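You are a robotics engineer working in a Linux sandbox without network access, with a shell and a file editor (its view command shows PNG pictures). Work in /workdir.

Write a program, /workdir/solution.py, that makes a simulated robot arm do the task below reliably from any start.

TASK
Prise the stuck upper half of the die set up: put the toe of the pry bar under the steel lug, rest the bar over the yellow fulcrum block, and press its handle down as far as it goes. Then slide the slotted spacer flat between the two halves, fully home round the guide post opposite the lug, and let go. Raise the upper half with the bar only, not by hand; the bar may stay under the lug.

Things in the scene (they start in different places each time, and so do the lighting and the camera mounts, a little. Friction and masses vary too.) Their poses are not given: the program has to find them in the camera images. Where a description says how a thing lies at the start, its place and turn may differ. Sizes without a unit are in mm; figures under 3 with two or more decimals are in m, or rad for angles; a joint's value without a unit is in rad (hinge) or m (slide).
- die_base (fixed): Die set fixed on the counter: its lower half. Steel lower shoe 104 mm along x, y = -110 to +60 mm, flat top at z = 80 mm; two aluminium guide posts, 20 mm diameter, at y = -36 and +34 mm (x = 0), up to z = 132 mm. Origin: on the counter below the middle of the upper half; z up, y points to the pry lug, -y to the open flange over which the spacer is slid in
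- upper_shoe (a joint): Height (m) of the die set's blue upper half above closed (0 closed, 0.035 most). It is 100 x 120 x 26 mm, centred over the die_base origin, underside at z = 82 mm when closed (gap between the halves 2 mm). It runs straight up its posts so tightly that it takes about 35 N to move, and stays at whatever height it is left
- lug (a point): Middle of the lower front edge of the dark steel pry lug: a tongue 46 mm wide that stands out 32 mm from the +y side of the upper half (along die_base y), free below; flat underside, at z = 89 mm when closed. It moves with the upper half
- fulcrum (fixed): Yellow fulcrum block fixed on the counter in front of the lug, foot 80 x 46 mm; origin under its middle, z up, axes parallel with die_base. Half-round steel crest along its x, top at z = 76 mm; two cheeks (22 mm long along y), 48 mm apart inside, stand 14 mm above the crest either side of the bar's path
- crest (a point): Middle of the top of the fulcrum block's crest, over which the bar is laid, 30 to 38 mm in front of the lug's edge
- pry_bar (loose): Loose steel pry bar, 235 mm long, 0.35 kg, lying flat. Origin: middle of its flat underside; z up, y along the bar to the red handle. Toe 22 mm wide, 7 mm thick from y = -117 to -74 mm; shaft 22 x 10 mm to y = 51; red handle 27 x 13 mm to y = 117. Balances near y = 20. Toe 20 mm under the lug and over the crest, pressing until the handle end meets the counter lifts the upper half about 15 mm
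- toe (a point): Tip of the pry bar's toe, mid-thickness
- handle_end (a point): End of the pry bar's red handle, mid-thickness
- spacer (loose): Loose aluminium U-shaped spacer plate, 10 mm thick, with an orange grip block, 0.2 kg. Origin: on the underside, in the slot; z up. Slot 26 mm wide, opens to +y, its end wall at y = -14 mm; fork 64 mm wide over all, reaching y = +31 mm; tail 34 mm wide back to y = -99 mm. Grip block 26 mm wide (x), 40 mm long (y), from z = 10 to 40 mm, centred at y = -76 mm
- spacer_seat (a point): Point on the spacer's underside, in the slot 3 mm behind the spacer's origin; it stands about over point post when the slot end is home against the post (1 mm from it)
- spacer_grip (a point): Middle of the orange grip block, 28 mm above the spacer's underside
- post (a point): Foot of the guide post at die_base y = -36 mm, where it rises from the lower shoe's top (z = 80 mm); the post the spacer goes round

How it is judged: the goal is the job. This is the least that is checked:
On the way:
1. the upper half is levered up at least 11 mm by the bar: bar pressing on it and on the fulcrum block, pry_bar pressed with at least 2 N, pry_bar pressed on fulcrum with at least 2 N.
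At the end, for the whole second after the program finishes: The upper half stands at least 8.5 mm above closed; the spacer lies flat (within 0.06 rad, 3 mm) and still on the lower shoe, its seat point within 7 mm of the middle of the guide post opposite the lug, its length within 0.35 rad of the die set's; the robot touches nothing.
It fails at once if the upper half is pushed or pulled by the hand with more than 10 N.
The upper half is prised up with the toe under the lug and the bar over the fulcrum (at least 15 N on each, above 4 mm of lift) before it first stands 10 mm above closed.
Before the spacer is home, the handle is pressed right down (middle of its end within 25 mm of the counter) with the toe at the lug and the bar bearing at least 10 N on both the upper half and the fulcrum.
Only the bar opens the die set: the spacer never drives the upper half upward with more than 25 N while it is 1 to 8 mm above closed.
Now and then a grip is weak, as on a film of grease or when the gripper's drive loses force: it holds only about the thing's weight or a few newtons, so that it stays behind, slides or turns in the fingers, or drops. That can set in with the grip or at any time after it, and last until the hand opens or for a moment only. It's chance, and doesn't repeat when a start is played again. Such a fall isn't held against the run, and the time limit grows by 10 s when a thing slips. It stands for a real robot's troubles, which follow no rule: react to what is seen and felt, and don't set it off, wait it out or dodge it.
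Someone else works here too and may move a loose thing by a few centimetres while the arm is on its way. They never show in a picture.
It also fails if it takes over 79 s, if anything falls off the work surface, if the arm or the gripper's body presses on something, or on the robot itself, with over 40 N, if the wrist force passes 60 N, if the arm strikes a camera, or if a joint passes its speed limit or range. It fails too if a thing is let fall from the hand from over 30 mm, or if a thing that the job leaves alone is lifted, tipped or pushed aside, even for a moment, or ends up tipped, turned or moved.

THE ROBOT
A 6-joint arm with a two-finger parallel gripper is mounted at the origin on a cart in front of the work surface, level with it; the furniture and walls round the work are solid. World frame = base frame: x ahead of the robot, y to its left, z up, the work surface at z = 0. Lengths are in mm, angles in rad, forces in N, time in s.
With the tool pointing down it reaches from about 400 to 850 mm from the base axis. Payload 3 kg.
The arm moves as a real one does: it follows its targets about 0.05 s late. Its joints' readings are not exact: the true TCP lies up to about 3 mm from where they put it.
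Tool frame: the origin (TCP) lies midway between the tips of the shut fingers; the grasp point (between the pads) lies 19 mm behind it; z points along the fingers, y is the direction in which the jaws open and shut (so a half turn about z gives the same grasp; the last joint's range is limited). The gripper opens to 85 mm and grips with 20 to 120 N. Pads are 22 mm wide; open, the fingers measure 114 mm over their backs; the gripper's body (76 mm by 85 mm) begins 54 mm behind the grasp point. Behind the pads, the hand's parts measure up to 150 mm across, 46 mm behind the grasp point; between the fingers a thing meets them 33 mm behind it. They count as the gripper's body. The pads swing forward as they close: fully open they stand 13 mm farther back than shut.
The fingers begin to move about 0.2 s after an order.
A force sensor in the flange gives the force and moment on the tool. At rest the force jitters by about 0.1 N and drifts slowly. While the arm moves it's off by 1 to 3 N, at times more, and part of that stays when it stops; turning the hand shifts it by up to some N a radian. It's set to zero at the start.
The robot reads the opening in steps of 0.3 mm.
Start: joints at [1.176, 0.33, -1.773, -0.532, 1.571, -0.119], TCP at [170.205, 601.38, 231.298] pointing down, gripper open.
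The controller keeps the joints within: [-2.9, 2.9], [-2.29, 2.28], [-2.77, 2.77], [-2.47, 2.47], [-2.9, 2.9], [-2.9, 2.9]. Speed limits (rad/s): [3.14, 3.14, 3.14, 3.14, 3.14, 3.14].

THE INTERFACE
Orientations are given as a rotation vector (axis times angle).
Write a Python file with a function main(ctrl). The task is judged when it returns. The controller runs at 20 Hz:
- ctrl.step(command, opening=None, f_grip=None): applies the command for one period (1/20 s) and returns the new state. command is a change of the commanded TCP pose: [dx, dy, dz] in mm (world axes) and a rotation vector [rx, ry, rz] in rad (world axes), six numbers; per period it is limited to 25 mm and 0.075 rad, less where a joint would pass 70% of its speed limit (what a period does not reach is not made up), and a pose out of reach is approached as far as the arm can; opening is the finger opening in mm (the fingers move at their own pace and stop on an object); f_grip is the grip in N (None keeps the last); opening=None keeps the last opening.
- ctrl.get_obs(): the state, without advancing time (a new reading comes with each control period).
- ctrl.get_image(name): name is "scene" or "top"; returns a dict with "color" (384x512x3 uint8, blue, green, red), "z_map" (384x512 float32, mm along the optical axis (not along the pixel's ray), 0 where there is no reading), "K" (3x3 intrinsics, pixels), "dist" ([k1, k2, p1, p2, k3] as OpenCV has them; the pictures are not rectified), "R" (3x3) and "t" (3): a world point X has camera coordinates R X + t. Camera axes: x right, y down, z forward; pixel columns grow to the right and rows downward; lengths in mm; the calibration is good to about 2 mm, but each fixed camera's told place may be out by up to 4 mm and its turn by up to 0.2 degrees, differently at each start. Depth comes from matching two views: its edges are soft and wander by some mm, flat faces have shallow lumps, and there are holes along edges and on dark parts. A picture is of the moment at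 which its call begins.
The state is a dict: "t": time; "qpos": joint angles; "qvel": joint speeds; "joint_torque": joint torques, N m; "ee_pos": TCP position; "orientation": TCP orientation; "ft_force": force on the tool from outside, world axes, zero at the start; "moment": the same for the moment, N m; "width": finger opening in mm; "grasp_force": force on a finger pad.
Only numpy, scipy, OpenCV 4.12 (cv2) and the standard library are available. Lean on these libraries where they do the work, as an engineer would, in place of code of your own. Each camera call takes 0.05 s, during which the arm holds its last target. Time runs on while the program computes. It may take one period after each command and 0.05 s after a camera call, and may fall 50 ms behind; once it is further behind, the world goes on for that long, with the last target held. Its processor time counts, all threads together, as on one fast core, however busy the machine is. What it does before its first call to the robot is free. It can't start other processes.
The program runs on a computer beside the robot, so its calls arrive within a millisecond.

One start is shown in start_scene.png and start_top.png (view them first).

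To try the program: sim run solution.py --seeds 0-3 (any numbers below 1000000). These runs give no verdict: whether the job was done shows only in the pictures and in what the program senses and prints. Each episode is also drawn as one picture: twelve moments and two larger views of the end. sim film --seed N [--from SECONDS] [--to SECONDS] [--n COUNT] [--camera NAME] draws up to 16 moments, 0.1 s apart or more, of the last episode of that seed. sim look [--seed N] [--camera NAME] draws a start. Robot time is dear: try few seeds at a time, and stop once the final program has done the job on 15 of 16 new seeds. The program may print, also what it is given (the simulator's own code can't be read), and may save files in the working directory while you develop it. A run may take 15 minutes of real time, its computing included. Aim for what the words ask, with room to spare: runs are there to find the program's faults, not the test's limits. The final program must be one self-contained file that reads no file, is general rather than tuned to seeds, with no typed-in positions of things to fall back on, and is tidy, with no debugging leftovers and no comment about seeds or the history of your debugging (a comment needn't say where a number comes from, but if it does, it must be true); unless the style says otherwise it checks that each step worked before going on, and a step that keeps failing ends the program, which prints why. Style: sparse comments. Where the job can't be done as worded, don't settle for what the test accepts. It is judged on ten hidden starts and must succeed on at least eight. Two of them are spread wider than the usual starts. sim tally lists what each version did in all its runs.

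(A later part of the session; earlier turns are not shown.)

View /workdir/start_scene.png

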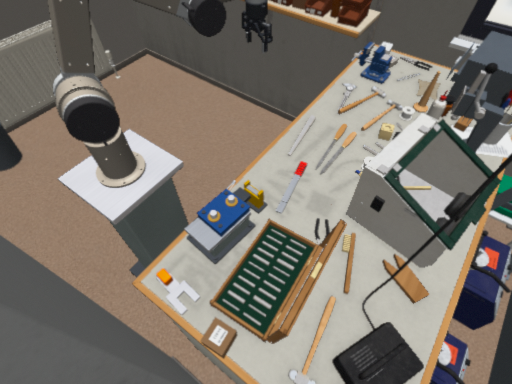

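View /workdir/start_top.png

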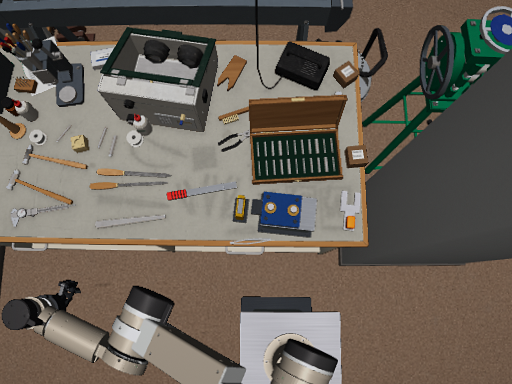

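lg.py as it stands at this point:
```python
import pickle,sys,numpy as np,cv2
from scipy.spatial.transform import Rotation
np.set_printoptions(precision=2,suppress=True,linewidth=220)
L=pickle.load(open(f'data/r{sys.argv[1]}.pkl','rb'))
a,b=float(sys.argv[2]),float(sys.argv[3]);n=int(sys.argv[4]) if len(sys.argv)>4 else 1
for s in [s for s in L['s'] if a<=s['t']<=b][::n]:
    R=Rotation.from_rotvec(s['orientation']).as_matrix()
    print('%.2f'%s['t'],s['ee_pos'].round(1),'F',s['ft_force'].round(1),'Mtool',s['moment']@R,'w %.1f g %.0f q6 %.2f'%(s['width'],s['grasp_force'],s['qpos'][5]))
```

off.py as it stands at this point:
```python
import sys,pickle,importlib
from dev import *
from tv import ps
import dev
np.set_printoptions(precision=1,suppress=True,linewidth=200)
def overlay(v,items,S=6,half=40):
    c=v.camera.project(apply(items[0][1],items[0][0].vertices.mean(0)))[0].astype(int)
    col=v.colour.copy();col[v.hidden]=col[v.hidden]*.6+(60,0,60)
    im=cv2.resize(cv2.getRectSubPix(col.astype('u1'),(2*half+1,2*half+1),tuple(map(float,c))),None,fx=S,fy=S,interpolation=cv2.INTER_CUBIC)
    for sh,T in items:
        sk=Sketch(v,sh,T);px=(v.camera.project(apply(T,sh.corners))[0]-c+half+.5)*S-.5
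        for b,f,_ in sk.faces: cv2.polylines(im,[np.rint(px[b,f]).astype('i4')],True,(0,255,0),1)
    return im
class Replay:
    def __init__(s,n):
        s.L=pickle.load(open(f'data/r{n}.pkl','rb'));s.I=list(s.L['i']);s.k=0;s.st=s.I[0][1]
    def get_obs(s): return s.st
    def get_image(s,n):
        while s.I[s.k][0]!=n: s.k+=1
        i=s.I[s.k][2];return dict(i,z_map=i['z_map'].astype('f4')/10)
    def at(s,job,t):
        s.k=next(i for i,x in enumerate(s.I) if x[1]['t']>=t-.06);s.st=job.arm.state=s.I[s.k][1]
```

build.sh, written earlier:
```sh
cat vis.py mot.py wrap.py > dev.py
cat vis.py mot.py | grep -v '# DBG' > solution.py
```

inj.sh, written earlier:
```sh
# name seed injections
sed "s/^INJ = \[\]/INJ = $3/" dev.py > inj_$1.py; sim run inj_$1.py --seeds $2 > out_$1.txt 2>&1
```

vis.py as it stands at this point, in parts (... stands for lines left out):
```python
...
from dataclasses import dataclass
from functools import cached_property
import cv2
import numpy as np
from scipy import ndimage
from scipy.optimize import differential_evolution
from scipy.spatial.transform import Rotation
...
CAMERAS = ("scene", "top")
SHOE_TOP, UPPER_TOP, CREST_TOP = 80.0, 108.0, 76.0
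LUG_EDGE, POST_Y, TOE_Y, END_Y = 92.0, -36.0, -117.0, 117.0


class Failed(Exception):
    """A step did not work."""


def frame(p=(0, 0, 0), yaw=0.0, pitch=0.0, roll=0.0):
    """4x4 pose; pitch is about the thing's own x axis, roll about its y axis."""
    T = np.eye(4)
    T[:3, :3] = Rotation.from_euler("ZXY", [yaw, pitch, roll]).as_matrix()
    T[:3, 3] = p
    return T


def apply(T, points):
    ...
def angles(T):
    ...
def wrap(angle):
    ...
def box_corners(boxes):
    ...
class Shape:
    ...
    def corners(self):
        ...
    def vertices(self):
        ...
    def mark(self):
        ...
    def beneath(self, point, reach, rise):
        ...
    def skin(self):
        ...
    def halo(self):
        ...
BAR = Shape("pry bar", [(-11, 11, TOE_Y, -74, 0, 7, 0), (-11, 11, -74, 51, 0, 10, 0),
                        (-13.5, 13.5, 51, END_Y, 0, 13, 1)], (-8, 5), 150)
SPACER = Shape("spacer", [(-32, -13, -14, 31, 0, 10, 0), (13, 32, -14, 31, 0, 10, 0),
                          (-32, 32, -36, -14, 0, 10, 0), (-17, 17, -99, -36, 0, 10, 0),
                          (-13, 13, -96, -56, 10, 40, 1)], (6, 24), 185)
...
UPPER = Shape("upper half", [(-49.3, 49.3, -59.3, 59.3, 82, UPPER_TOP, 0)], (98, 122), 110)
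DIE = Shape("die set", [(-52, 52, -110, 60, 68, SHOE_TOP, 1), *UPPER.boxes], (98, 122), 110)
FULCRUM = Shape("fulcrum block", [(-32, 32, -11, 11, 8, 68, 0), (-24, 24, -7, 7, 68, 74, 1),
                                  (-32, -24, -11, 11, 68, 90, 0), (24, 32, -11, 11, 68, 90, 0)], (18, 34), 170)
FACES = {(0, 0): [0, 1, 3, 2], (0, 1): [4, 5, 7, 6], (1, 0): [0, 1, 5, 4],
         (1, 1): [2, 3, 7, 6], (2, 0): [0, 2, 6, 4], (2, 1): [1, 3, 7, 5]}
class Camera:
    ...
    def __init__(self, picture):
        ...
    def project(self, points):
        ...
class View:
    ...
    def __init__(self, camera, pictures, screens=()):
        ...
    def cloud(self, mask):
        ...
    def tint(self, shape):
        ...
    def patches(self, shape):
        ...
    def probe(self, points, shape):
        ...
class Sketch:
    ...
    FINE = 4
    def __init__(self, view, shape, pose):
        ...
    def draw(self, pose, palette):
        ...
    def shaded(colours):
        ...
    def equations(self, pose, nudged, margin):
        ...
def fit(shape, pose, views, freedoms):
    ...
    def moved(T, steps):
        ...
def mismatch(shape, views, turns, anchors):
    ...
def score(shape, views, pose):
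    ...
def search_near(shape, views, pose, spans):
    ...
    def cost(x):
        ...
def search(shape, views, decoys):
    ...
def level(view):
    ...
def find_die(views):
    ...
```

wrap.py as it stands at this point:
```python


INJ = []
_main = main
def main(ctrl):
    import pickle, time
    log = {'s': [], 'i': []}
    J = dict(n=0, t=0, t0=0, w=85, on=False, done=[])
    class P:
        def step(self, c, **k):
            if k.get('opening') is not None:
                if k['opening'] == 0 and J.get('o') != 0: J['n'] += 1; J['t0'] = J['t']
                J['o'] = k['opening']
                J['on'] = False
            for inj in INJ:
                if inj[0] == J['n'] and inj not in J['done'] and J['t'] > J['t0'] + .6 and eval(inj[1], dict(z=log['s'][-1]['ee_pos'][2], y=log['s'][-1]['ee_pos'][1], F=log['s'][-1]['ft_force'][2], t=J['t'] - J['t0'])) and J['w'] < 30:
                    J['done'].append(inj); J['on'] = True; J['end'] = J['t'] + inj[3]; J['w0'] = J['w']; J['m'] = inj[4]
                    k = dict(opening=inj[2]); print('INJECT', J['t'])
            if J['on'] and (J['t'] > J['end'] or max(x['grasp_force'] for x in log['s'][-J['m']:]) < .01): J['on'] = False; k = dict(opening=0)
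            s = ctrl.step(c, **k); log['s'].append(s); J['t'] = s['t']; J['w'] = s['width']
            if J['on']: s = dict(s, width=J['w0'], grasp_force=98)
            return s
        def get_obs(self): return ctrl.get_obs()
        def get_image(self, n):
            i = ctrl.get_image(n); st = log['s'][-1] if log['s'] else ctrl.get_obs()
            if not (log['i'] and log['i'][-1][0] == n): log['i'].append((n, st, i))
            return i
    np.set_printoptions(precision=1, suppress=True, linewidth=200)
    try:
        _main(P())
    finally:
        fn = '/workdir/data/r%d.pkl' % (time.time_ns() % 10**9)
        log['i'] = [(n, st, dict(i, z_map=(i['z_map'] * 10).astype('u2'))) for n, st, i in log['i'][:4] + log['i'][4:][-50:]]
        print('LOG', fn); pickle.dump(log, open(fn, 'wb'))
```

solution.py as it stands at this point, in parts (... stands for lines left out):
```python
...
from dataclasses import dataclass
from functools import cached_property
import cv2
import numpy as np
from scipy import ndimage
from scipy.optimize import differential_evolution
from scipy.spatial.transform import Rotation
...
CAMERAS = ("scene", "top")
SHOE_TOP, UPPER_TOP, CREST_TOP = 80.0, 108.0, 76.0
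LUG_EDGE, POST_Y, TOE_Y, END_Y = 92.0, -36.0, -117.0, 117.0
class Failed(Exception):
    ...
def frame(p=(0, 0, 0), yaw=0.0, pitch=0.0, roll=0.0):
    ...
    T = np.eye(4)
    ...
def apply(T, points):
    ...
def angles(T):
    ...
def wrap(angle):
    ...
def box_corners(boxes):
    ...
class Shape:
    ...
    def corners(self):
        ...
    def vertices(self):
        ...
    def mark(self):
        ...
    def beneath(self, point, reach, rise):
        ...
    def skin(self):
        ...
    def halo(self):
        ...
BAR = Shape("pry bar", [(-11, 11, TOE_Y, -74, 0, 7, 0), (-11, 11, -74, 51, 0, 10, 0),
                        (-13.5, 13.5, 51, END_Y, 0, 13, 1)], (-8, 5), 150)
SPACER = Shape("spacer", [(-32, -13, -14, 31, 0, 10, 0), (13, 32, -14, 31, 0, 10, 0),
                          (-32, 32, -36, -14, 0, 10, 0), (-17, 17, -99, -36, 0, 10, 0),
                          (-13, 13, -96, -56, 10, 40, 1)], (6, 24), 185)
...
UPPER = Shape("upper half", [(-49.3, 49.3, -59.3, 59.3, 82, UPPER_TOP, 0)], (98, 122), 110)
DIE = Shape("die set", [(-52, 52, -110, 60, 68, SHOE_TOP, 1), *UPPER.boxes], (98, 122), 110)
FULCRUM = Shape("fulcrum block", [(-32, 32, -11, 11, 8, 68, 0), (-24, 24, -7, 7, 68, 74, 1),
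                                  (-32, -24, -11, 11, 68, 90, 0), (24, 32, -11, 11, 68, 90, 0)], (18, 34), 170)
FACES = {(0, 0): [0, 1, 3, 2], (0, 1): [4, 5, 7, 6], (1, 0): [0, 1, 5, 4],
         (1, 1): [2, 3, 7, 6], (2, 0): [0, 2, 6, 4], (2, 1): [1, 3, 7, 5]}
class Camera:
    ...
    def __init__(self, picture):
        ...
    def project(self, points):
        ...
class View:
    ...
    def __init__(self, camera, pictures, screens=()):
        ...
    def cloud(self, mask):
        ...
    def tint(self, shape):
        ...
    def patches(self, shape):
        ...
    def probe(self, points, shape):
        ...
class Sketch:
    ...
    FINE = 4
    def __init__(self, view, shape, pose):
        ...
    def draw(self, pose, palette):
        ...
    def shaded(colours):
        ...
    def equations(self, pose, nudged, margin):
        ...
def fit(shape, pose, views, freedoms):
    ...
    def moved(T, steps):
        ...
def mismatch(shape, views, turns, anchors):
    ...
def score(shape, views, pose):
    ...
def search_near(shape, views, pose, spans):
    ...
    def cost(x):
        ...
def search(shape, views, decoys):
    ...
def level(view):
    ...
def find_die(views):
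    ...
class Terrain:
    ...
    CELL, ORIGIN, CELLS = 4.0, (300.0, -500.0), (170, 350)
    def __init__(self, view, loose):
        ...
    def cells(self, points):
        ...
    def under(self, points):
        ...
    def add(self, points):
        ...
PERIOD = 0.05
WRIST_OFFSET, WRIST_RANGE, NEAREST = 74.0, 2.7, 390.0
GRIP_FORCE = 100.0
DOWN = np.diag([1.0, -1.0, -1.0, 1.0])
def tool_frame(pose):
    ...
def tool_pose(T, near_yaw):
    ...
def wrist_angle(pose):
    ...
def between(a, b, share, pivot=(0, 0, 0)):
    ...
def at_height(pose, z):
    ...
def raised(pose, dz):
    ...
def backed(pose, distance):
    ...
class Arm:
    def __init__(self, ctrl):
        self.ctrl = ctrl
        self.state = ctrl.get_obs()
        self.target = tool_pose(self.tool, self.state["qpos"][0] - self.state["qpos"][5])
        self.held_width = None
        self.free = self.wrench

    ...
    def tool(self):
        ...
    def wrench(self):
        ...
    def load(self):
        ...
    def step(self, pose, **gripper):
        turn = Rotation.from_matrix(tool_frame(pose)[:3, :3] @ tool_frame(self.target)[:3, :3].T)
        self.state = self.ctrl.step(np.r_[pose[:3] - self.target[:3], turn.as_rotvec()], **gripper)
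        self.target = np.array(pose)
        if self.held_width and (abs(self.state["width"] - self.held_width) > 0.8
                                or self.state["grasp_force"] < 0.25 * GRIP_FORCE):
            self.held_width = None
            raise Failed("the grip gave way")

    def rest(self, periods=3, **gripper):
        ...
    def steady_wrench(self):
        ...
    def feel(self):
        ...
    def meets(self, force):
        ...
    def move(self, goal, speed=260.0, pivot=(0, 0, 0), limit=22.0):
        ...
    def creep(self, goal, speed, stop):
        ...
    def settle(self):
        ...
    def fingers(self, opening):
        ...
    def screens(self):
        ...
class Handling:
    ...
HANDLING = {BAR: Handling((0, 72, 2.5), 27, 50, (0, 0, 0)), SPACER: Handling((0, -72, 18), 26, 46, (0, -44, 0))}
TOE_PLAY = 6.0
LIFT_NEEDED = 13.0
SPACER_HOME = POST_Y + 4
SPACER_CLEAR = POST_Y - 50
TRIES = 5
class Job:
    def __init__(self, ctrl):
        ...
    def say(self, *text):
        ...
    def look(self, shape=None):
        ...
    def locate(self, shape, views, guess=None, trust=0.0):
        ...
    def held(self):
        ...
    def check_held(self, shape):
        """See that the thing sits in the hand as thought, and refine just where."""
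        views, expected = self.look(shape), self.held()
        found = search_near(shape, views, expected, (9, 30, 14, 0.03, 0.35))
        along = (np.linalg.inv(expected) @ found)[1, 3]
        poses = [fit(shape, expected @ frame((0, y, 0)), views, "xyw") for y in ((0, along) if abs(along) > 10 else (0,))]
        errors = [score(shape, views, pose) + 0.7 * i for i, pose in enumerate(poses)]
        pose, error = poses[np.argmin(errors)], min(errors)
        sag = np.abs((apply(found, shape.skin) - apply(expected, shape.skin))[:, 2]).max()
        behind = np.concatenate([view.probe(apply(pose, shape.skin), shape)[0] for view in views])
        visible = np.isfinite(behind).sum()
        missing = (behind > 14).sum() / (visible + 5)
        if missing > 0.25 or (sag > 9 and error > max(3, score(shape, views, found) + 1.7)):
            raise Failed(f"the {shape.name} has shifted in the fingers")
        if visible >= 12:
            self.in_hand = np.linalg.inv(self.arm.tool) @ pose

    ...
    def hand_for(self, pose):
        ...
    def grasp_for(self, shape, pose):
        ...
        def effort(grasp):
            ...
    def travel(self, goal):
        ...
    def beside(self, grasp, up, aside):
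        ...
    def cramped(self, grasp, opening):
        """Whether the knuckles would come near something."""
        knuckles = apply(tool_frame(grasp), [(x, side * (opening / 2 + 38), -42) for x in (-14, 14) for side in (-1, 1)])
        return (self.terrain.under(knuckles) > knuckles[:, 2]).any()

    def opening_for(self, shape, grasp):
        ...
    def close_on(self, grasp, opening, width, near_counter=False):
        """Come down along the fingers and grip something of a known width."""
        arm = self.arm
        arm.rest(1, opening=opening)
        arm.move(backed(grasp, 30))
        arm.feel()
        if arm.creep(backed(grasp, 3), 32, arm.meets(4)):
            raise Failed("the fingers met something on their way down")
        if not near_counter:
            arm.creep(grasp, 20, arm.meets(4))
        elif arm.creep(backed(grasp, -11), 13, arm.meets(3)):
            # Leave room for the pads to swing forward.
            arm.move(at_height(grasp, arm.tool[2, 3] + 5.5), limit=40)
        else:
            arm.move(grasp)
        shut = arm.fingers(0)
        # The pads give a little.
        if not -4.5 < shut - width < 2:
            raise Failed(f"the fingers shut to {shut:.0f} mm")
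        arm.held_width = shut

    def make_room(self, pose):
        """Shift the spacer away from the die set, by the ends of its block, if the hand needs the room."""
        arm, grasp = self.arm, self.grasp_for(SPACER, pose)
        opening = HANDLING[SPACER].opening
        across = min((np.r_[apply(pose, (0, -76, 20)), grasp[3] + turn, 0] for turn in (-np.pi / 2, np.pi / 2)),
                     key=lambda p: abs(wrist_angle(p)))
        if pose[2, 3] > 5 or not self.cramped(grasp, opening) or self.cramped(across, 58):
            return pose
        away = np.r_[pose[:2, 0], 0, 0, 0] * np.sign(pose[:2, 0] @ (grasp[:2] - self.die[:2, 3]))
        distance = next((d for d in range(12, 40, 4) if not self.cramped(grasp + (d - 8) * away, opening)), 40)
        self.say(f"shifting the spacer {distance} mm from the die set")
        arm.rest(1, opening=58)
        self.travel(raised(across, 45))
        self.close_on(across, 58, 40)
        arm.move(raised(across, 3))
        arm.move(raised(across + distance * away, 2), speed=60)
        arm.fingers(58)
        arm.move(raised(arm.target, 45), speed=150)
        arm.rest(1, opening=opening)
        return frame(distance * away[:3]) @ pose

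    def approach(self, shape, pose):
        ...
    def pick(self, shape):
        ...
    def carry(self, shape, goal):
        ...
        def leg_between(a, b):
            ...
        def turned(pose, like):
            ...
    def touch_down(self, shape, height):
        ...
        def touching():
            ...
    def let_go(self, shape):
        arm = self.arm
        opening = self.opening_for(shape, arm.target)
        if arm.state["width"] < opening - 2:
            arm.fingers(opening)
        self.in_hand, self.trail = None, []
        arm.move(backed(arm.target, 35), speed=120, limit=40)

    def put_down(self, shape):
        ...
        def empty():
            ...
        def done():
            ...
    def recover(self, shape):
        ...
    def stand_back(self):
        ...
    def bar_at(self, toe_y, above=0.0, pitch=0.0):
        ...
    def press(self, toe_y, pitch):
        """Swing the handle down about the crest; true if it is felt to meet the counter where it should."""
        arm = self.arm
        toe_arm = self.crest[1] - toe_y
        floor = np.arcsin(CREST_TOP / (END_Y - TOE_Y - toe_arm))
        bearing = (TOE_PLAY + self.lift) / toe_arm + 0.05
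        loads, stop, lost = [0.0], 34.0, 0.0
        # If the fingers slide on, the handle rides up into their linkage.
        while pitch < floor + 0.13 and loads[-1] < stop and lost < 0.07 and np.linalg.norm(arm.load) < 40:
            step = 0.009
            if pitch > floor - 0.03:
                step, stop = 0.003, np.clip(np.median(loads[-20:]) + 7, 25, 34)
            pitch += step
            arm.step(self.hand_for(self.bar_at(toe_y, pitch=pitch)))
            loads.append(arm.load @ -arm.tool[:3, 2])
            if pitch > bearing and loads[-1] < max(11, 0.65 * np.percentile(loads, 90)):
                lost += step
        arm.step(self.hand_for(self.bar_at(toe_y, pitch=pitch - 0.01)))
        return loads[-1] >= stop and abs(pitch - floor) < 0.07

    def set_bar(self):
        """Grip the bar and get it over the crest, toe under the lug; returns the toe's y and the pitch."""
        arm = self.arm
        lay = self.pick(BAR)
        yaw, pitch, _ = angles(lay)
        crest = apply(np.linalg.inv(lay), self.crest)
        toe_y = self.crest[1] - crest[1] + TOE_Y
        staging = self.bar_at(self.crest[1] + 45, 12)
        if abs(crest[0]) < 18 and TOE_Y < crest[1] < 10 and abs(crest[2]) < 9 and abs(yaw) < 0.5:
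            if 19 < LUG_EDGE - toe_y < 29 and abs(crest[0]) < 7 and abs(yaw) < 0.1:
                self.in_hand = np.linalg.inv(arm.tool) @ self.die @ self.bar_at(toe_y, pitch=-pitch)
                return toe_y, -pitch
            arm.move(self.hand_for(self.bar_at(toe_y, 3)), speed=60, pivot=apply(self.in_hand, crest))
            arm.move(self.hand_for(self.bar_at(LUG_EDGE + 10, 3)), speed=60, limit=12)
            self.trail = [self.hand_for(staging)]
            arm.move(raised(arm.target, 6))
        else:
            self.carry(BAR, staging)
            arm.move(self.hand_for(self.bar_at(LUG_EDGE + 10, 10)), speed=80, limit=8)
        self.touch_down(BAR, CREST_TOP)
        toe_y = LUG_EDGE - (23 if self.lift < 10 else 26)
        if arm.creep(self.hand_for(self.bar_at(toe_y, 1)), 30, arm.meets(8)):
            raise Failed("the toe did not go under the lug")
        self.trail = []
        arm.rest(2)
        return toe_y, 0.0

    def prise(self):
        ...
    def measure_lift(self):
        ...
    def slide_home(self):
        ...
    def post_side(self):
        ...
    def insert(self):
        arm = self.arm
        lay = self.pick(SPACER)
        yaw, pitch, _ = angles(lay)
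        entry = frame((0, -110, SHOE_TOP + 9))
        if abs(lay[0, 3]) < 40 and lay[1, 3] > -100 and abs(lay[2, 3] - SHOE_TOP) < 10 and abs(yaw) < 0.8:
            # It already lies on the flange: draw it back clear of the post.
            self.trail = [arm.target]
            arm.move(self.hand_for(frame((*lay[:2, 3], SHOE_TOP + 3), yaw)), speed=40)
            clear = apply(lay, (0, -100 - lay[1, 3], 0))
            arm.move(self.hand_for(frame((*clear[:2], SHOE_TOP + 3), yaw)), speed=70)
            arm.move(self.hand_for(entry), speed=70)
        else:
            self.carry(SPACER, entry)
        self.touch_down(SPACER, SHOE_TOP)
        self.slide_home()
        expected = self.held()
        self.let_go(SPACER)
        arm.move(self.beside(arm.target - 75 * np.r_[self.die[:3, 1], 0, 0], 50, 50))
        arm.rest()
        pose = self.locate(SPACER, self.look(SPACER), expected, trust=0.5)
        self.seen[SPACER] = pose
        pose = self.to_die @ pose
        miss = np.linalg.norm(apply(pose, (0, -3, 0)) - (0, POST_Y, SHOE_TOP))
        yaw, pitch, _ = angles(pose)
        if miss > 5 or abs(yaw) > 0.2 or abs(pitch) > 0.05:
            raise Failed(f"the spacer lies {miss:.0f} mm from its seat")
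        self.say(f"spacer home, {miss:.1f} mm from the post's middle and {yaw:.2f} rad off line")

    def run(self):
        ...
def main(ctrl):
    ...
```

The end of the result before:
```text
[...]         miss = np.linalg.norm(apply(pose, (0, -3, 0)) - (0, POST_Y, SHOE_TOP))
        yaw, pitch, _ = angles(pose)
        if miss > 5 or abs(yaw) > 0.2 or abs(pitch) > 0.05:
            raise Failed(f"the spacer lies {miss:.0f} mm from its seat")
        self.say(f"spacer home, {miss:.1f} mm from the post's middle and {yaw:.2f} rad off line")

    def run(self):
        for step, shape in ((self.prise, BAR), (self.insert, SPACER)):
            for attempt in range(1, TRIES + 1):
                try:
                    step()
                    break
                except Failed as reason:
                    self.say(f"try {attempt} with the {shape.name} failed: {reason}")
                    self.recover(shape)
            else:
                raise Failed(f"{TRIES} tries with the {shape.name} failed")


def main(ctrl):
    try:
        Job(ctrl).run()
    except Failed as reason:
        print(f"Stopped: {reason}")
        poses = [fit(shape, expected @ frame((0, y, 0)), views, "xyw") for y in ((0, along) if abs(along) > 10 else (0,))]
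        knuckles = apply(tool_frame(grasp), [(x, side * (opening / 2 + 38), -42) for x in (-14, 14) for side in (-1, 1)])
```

```bash
cd /workdir; grep -E "die set|try|grip" out_a.txt | cut -c1-120; python3 - <<'E'
def rep(a,b):
    global s
    assert s.count(a)==1,(s.count(a),a)
    s=s.replace(a,b)
s=open('mot.py').read()
rep('''        self.held_width = None
        self.free = self.wrench''','''        self.shut, self.held_width = False, None
        self.free = self.wrench''')
rep('''        self.held_width = None
        self.rest(5,''','''        self.shut, self.held_width = opening == 0, None
        self.rest(5,''')
rep('''        opening = self.opening_for(shape, arm.target)
        if arm.state["width"] < opening - 2:
            arm.fingers(opening)
''','''        if arm.shut:
            arm.fingers(max(self.opening_for(shape, arm.target), arm.state["width"] + 14))
''')
rep('''        distance = next((d for d in range(12, 40, 4) if not self.cramped(grasp + (d - 8) * away, opening)), 40)
''','''        middle = apply(pose, HANDLING[SPACER].pivot)
        safe = [d for d in range(8, 41, 4) if self.terrain.under(middle + (d + 25) * away[:3]) > -10]
        if not safe:
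            return pose
        distance = next((d for d in safe if not self.cramped(grasp + (d - 8) * away, opening)), safe[-1])
''')
rep('''        poses = [fit(shape, expected @ frame((0, y, 0)), views, "xyw") for y in ((0, along) if abs(along) > 10 else (0,))]
''','''        starts = [expected, expected @ frame((0, along, 0))] if abs(along) > 10 else [expected]
        poses = [fit(shape, start, views, "xyw") for start in starts]
''')
rep('''        knuckles = apply(tool_frame(grasp), [(x, side * (opening / 2 + 38), -42) for x in (-14, 14) for side in (-1, 1)])
''','''        reach = opening / 2 + 38
        knuckles = apply(tool_frame(grasp), [(x, y, -42) for x in (-14, 14) for y in (-reach, reach)])
''')
rep('''        yaw, pitch, _ = angles(lay)
        entry''','''        yaw = angles(lay)[0]
        entry''')
rep('''        shut = arm.fingers(0)
''','''        found = arm.fingers(0)
''')
s=s.replace('self.say("grip", shut','self.say("grip", found').replace("-4.5 < shut - width","-4.5 < found - width").replace("{shut:.0f}","{found:.0f}").replace("arm.held_width = shut","arm.held_width = found")
rep("        # If the fingers slide on, the handle rides up into their linkage.\n","        # Travel without load means a sliding grip; going on would put the handle into the fingers' linkage.\n")
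open('mot.py','w').write(s)
s=open('vis.py').read()
s=s.replace('''def frame(p=(0, 0, 0), yaw=0.0, pitch=0.0, roll=0.0):''','''def frame(p=(0, 0, 0), yaw=0.0, pitch=0.0, roll=0.0):''')
open('vis.py','w').write(s)
s=open('wrap.py').read()
s=s.replace("inj[0] == J['n'] and inj not in","inj[0] <= J['n'] and inj not in").replace("dict(z=log","dict(dy=log['s'][-1]['ee_pos'][1] - log['s'][-4]['ee_pos'][1], z=log")
open('wrap.py','w').write(s)
E
sh build.sh
sh inj.sh a 26 "[(2,'t>10 and 97<z<104 and 3.9<dy<4.6 and y>-150',26.8,99,1)]" &
sh inj.sh b 27 "[(1,'F>10 and 40<z<58',27.15,99,8)]" &
wait; grep -hv held out_a.txt out_b.txt | cut -c1-170
```

```text
        self.state = self.ctrl.step(np.r_[pose[:3] - self.target[:3], turn.as_rotvec()], **gripper)
      6.8 s: grip 23.712 98 [-0.7 -1.6  0.8] 4.9
     26.9 s: grip 24.024 97 [-6.4  1.9 13.3] 18.9
     27.2 s: try 1 with the spacer failed: the grip gave way
seed 26: ran (52.88 s, 0.82 s of it while the program computed)
  peaks (forces smoothed over 0.04 s; joint_speed as a share of its limit): {'wrist_N': 31.58, 'joint_speed': 0.45}
  printed:
      0.0 s: locate pry bar [ 505.1  313.2    0.5 -106.2   -0.4] [ 507.4  314.7    0.  -105.4    0. ] [2.1 1.3]
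      0.0 s: locate spacer [ 423.  -151.    -0.4   75.4    0.2] [ 422.8 -152.5    0.    74.3    0. ] [1.9 1. ]
      3.4 s: locate pry bar [ 507.   315.3    0.7 -105.1   -0. ] [ 506.5  314.9    0.  -105.1    0. ] [ 506.6  314.8    0.  -105.1    0. ] [2.1 1.4 1.4]
      5.8 s: counter -2.1 -3.4
      6.5 s: grip 23.712 98 [-0.7 -0.8  1.5] 4.9
      6.5 s: plan [31]
     14.0 s: touch 2.5 [0.3 1.  1.6 1.8 2.1 2.7]
     18.9 s: press 0.468 0.444 0.0 [ 0.  1.  1.  2.  2.  3.  3. 18. 19. 19. 19. 19. 20. 20. 19. 19. 19. 19. 19. 20. 19. 19. 20. 21. 19. 20. 20. 19. 19. 19. 20. 29.]
     20.5 s: lift 17.4 17.6
     20.5 s: handle down, upper half up 17 mm
     23.9 s: locate spacer [ 422.4 -153.9    1.1   75.6    0.7] [ 423.3 -153.2    0.    74.8    0. ] [ 423.2 -153.1    0.    74.7    0. ] [2.1 1.2 1.2]
     26.5 s: grip 24.024 97 [-6.5  2.2 13.2] 18.9
     26.5 s: plan [121]
     27.1 s:    missing 0.0 2
     28.4 s:    missing 0.0 4
     32.0 s: touch 0.2 [0.3 0.8 0.3 0.4 1.9 4.7]
    INJECT 35.9583
     36.3 s: try 1 with the spacer failed: the grip gave way
     38.5 s: locate spacer [495.1  -9.6  81.1  -0.7   0.9] [484.5  -9.2  80.    3.5   0. ] [2.  1.4]
     39.1 s: locate spacer [495.3  -9.4  79.8  -2.2  -0.1] [484.4  -9.2  80.    3.5   0. ] [484.3  -9.3  80.    3.6   0. ] [1.9 1.5 1.5]
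     41.7 s: grip 24.024 97 [-8.4  2.1 17.9] 98.9
     45.0 s: touch 0.2 [-0.4 -0.2  0.2  0.7  0.8  4.6]
     49.4 s: home -31.4 0.0 [-0.2 -9.6  0.6]
     51.3 s: locate spacer [487.9  -4.6  83.7   2.3   3.3] [483.9  -8.9  80.    4.4   0. ] [484.   -8.9  80.    4.4   0. ] [1.8 1.5 1. ]
     51.3 s: spacer home, 0.1 mm from the post's middle and 0.01 rad off line
    LOG /workdir/data/r553183320.pkl
seed 26 drawn, picture: /workdir/pics/film_34_26.png
1 run
seed 27: ran (74.53 s, 0.88 s of it while the program computed)
  peaks (forces smoothed over 0.04 s; joint_speed as a share of its limit): {'wrist_N': 38.16, 'joint_speed': 0.42}; upsets: ['pry_bar was moved 32 mm at 1.5 s']
  printed:
      0.0 s: locate pry bar [514.2 350.3  -0.4 -92.4  -0.6] [514.6 350.3   0.  -93.9   0. ] [2.  1.2]
      0.0 s: locate spacer [ 442.4 -131.     0.5   54.8    0.9] [ 443.3 -133.     0.    57.2    0. ] [1.6 1.1]
      3.1 s: locate pry bar [487.  366.1   0.1 -92.5   0.2] [489.7 367.9   0.  -94.    0. ] [492.  367.7   0.  -94.    0. ] [2.1 1.5 1.5]
      3.1 s: the pry bar is not where it was
      4.1 s: locate pry bar [487.8 366.1   0.3 -93.9   0.1] [488.2 368.2   0.  -93.6   0. ] [488.2 368.3   0.  -93.6   0. ] [2.2 1.5 1.5]
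      6.8 s: counter -2.1 -3.4
      7.5 s: grip 23.712 99 [2.1 0.2 2.2] 4.9
      7.5 s: plan [28]
     14.4 s: touch 2.4 [1.2 1.9 1.4 1.3 2.3 2.7]
     14.9 s: try 1 with the pry bar failed: the grip gave way
     21.4 s: lift -1.2 -0.2
     21.7 s: locate pry bar [499.5 378.1   0.2  -0.6  -1.1] [498.9 379.1   0.   -2.6   0. ] [2.3 1.8]
     22.6 s: locate pry bar [499.  378.8   0.2  -1.8  -1. ] [498.9 379.6   0.   -2.7   0. ] [498.9 379.7   0.   -2.7   0. ] [2.3 1.6 1.6]
     25.1 s: counter -2.0 -3.4
     25.9 s: grip 23.712 99 [1.6 0.7 1.2] 4.9
     25.9 s: plan [27]
     26.6 s:    missing 0.2 51
     26.6 s: try 2 with the pry bar failed: the pry bar has shifted in the fingers
     30.8 s: lift -1.0 -0.2
     31.1 s: locate pry bar [499.1 376.7  -0.9  -0.9  -0.4] [497.8 379.2  -0.   -2.8   0. ] [2.2 1.8]
     32.0 s: locate pry bar [498.5 378.4  -0.9  -3.9  -0.2] [497.8 379.7   0.   -2.8   0. ] [497.7 379.7   0.   -2.8   0. ] [2.3 1.7 1.7]
     34.5 s: counter -2.0 -3.4
     35.2 s: grip 23.712 99 [2.4 1.9 2.7] 4.9
     35.2 s: plan [27]
     40.1 s: touch -0.0 [0.8 1.1 1.9 1.7 2.4 2.2]
    INJECT 43.05
     43.6 s: press 0.315 0.447 0.072 [ 0.  0.  1.  1.  1.  0.  2.  8. 17. 17. 17. 19. 18. 18. 10.  5.  5.  5.]
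     45.2 s: lift 4.5 5.0
     45.2 s: try 3 with the pry bar failed: the upper half rose only 5 mm
     46.9 s: lift 4.4 5.0
     47.1 s: locate pry bar [497.  270.5  63.3  -1.5 -11.8] [495.1 272.2  64.3  -2.9 -13. ] [2.6 2. ]
     48.0 s: locate pry bar [495.8 276.6  62.4  -2.3 -12.7] [495.1 272.6  63.9  -3.1 -13.1] [495.1 272.8  63.5  -3.2 -13.1] [2.4 1.9 1.7]
     50.6 s: grip 24.336 99 [-2.5  0.1  4.2] 50.0
     52.9 s: press 0.493 0.443 0.0 [ 0. 12. 19. 20. 21. 20. 21. 21. 22. 22. 22. 22. 22. 22. 23. 21. 22. 22. 22. 22. 22. 23. 24. 33.]
     54.6 s: lift 18.0 18.9
     54.6 s: handle down, upper half up 18 mm
     58.2 s: locate spacer [ 440.4 -134.     1.    58.3    1.7] [ 443.  -132.9    0.    57.1    0. ] [ 443.1 -133.1    0.    57.5    0. ] [2.  1.6 1.7]
     60.7 s: grip 24.024 97 [-7.   2.7 13.2] 18.9
     60.7 s: plan [42, 119]
     61.3 s:    missing 0.06 11
     66.6 s: touch 0.2 [-0.7 -0.4 -0.  -0.3  1.6  5.2]
     71.0 s: home -32.0 0.0 [ -0.3 -10.1   3.1]
     72.8 s: locate spacer [493.5  53.3  79.6 -10.1   0.6] [499.5  50.8  80.  -16.1   0. ] [482.7  53.6  80.   -2.5   0. ] [1.8 1.4 0.7]
     72.8 s: spacer home, 0.4 mm from the post's middle and 0.01 rad off line
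    LOG /workdir/data/r431692176.pkl
seed 27 drawn, picture: /workdir/pics/film_35_27.png
1 run
```

```bash
cd /workdir; python3 lg.py 431692176 14.3 15.3 2; python3 lg.py 431692176 25.7 27 3; cat > o4.py <<'E'
from off import *
out=[]
for n in (431692176,553183320):
    r=Replay(n);j=Job(r);H=j.terrain.heights[10:110,60:290][::-1,::-1]
    im=cv2.applyColorMap(np.clip(H*255/16,0,255).astype('u1'),cv2.COLORMAP_TURBO);im[H<-10]=0
    out.append(cv2.resize(im,None,fx=6,fy=6,interpolation=0));print(np.percentile(j.terrain.under(np.dstack(np.meshgrid(np.arange(400,650,4.),np.arange(230,380,4.)))),[50,90,99,100]))
cv2.imwrite('m.png',np.vstack(out))
E
python3 o4.py
```

View /workdir/m.png

View /workdir/pics/film_35_27.png

```text
14.33 [501.8 377.2  79. ] F [ 0.4  2.6 -0.5] Mtool [-0.01  0.12  0.  ] w 23.7 g 99 q6 -0.97
14.43 [501.8 377.2  78.3] F [ 0.9  1.5 -0.2] Mtool [-0.02 -0.03 -0.01] w 23.7 g 99 q6 -0.97
14.53 [501.8 377.2  78.5] F [ 0.8  1.1 -0.5] Mtool [-0.02 -0.13  0.05] w 23.7 g 99 q6 -0.97
14.63 [501.3 376.9  79. ] F [ 1.7  2.2 -1.5] Mtool [-0.2   0.05 -0.13] w 23.7 g 99 q6 -0.97
14.93 [501.3 376.9  81.2] F [ 0.   1.1 -3.2] Mtool [-0.06  0.05 -0.06] w 26.2 g 21 q6 -0.97
15.03 [501.4 376.4  81.9] F [-0.2  1.7 -2.2] Mtool [ 0.    0.16 -0.01] w 22.5 g 98 q6 -0.97
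15.13 [501.4 376.3  82. ] F [-0.5  1.5 -2.5] Mtool [-0.01  0.16 -0.03] w 22.5 g 98 q6 -0.97
15.23 [501.4 376.2  82. ] F [-0.5  1.4 -2.4] Mtool [ 0.    0.12 -0.03] w 22.5 g 98 q6 -0.97
25.70 [503.9 452.1   4.3] F [-0.4  0.3 -0.1] Mtool [0.01 0.02 0.  ] w 29.3 g 0 q6 -0.90
25.85 [504.  452.2   4.9] F [-0.9  0.1 -1.1] Mtool [ 0.25 -0.07  0.09] w 23.7 g 98 q6 -0.90
26.00 [503.2 452.1   5.2] F [-0.7  0.7 -3.5] Mtool [ 0.02  0.12 -0.01] w 23.7 g 98 q6 -0.90
26.15 [502.4 452.   12.7] F [-0.6 -0.5 -3.4] Mtool [-0.01  0.05 -0.02] w 23.4 g 103 q6 -0.90
26.30 [502.4 452.1  23.8] F [-0.8  2.2 -3.5] Mtool [ 0.03  0.24 -0.01] w 23.4 g 101 q6 -0.90
26.45 [502.4 452.1  28.6] F [-0.7  0.4 -3.3] Mtool [ 0.02  0.19 -0.01] w 23.4 g 101 q6 -0.90
26.80 [502.3 452.   28.4] F [-0.7  0.4 -3.8] Mtool [ 0.02  0.19 -0.01] w 23.4 g 101 q6 -0.90
26.95 [502.3 452.   28.4] F [-0.6  0.5 -3.9] Mtool [ 0.03  0.2  -0.  ] w 23.4 g 101 q6 -0.90
  0.1 s: locate pry bar [514.  350.7  -0.  -92.9  -0.2] [514.5 350.2   0.  -93.9   0. ] [2.3 1.5]
  0.1 s: locate spacer [ 440.4 -132.5    0.3   57.     0.4] [ 443.4 -132.9    0.    57.1    0. ] [2.  1.3]
[ 1.2  3.6 67.3 80.9]
  0.1 s: locate pry bar [ 510.3  312.2    0.3 -106.    -0.1] [ 507.4  314.7    0.  -105.4    0. ] [2.4 1.6]
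  0.1 s: locate spacer [ 422.3 -151.1    0.8   74.9    1. ] [ 422.8 -152.5    0.    74.3    0. ] [2.1 1.2]
[2.  4.  5.8 5.8]
```

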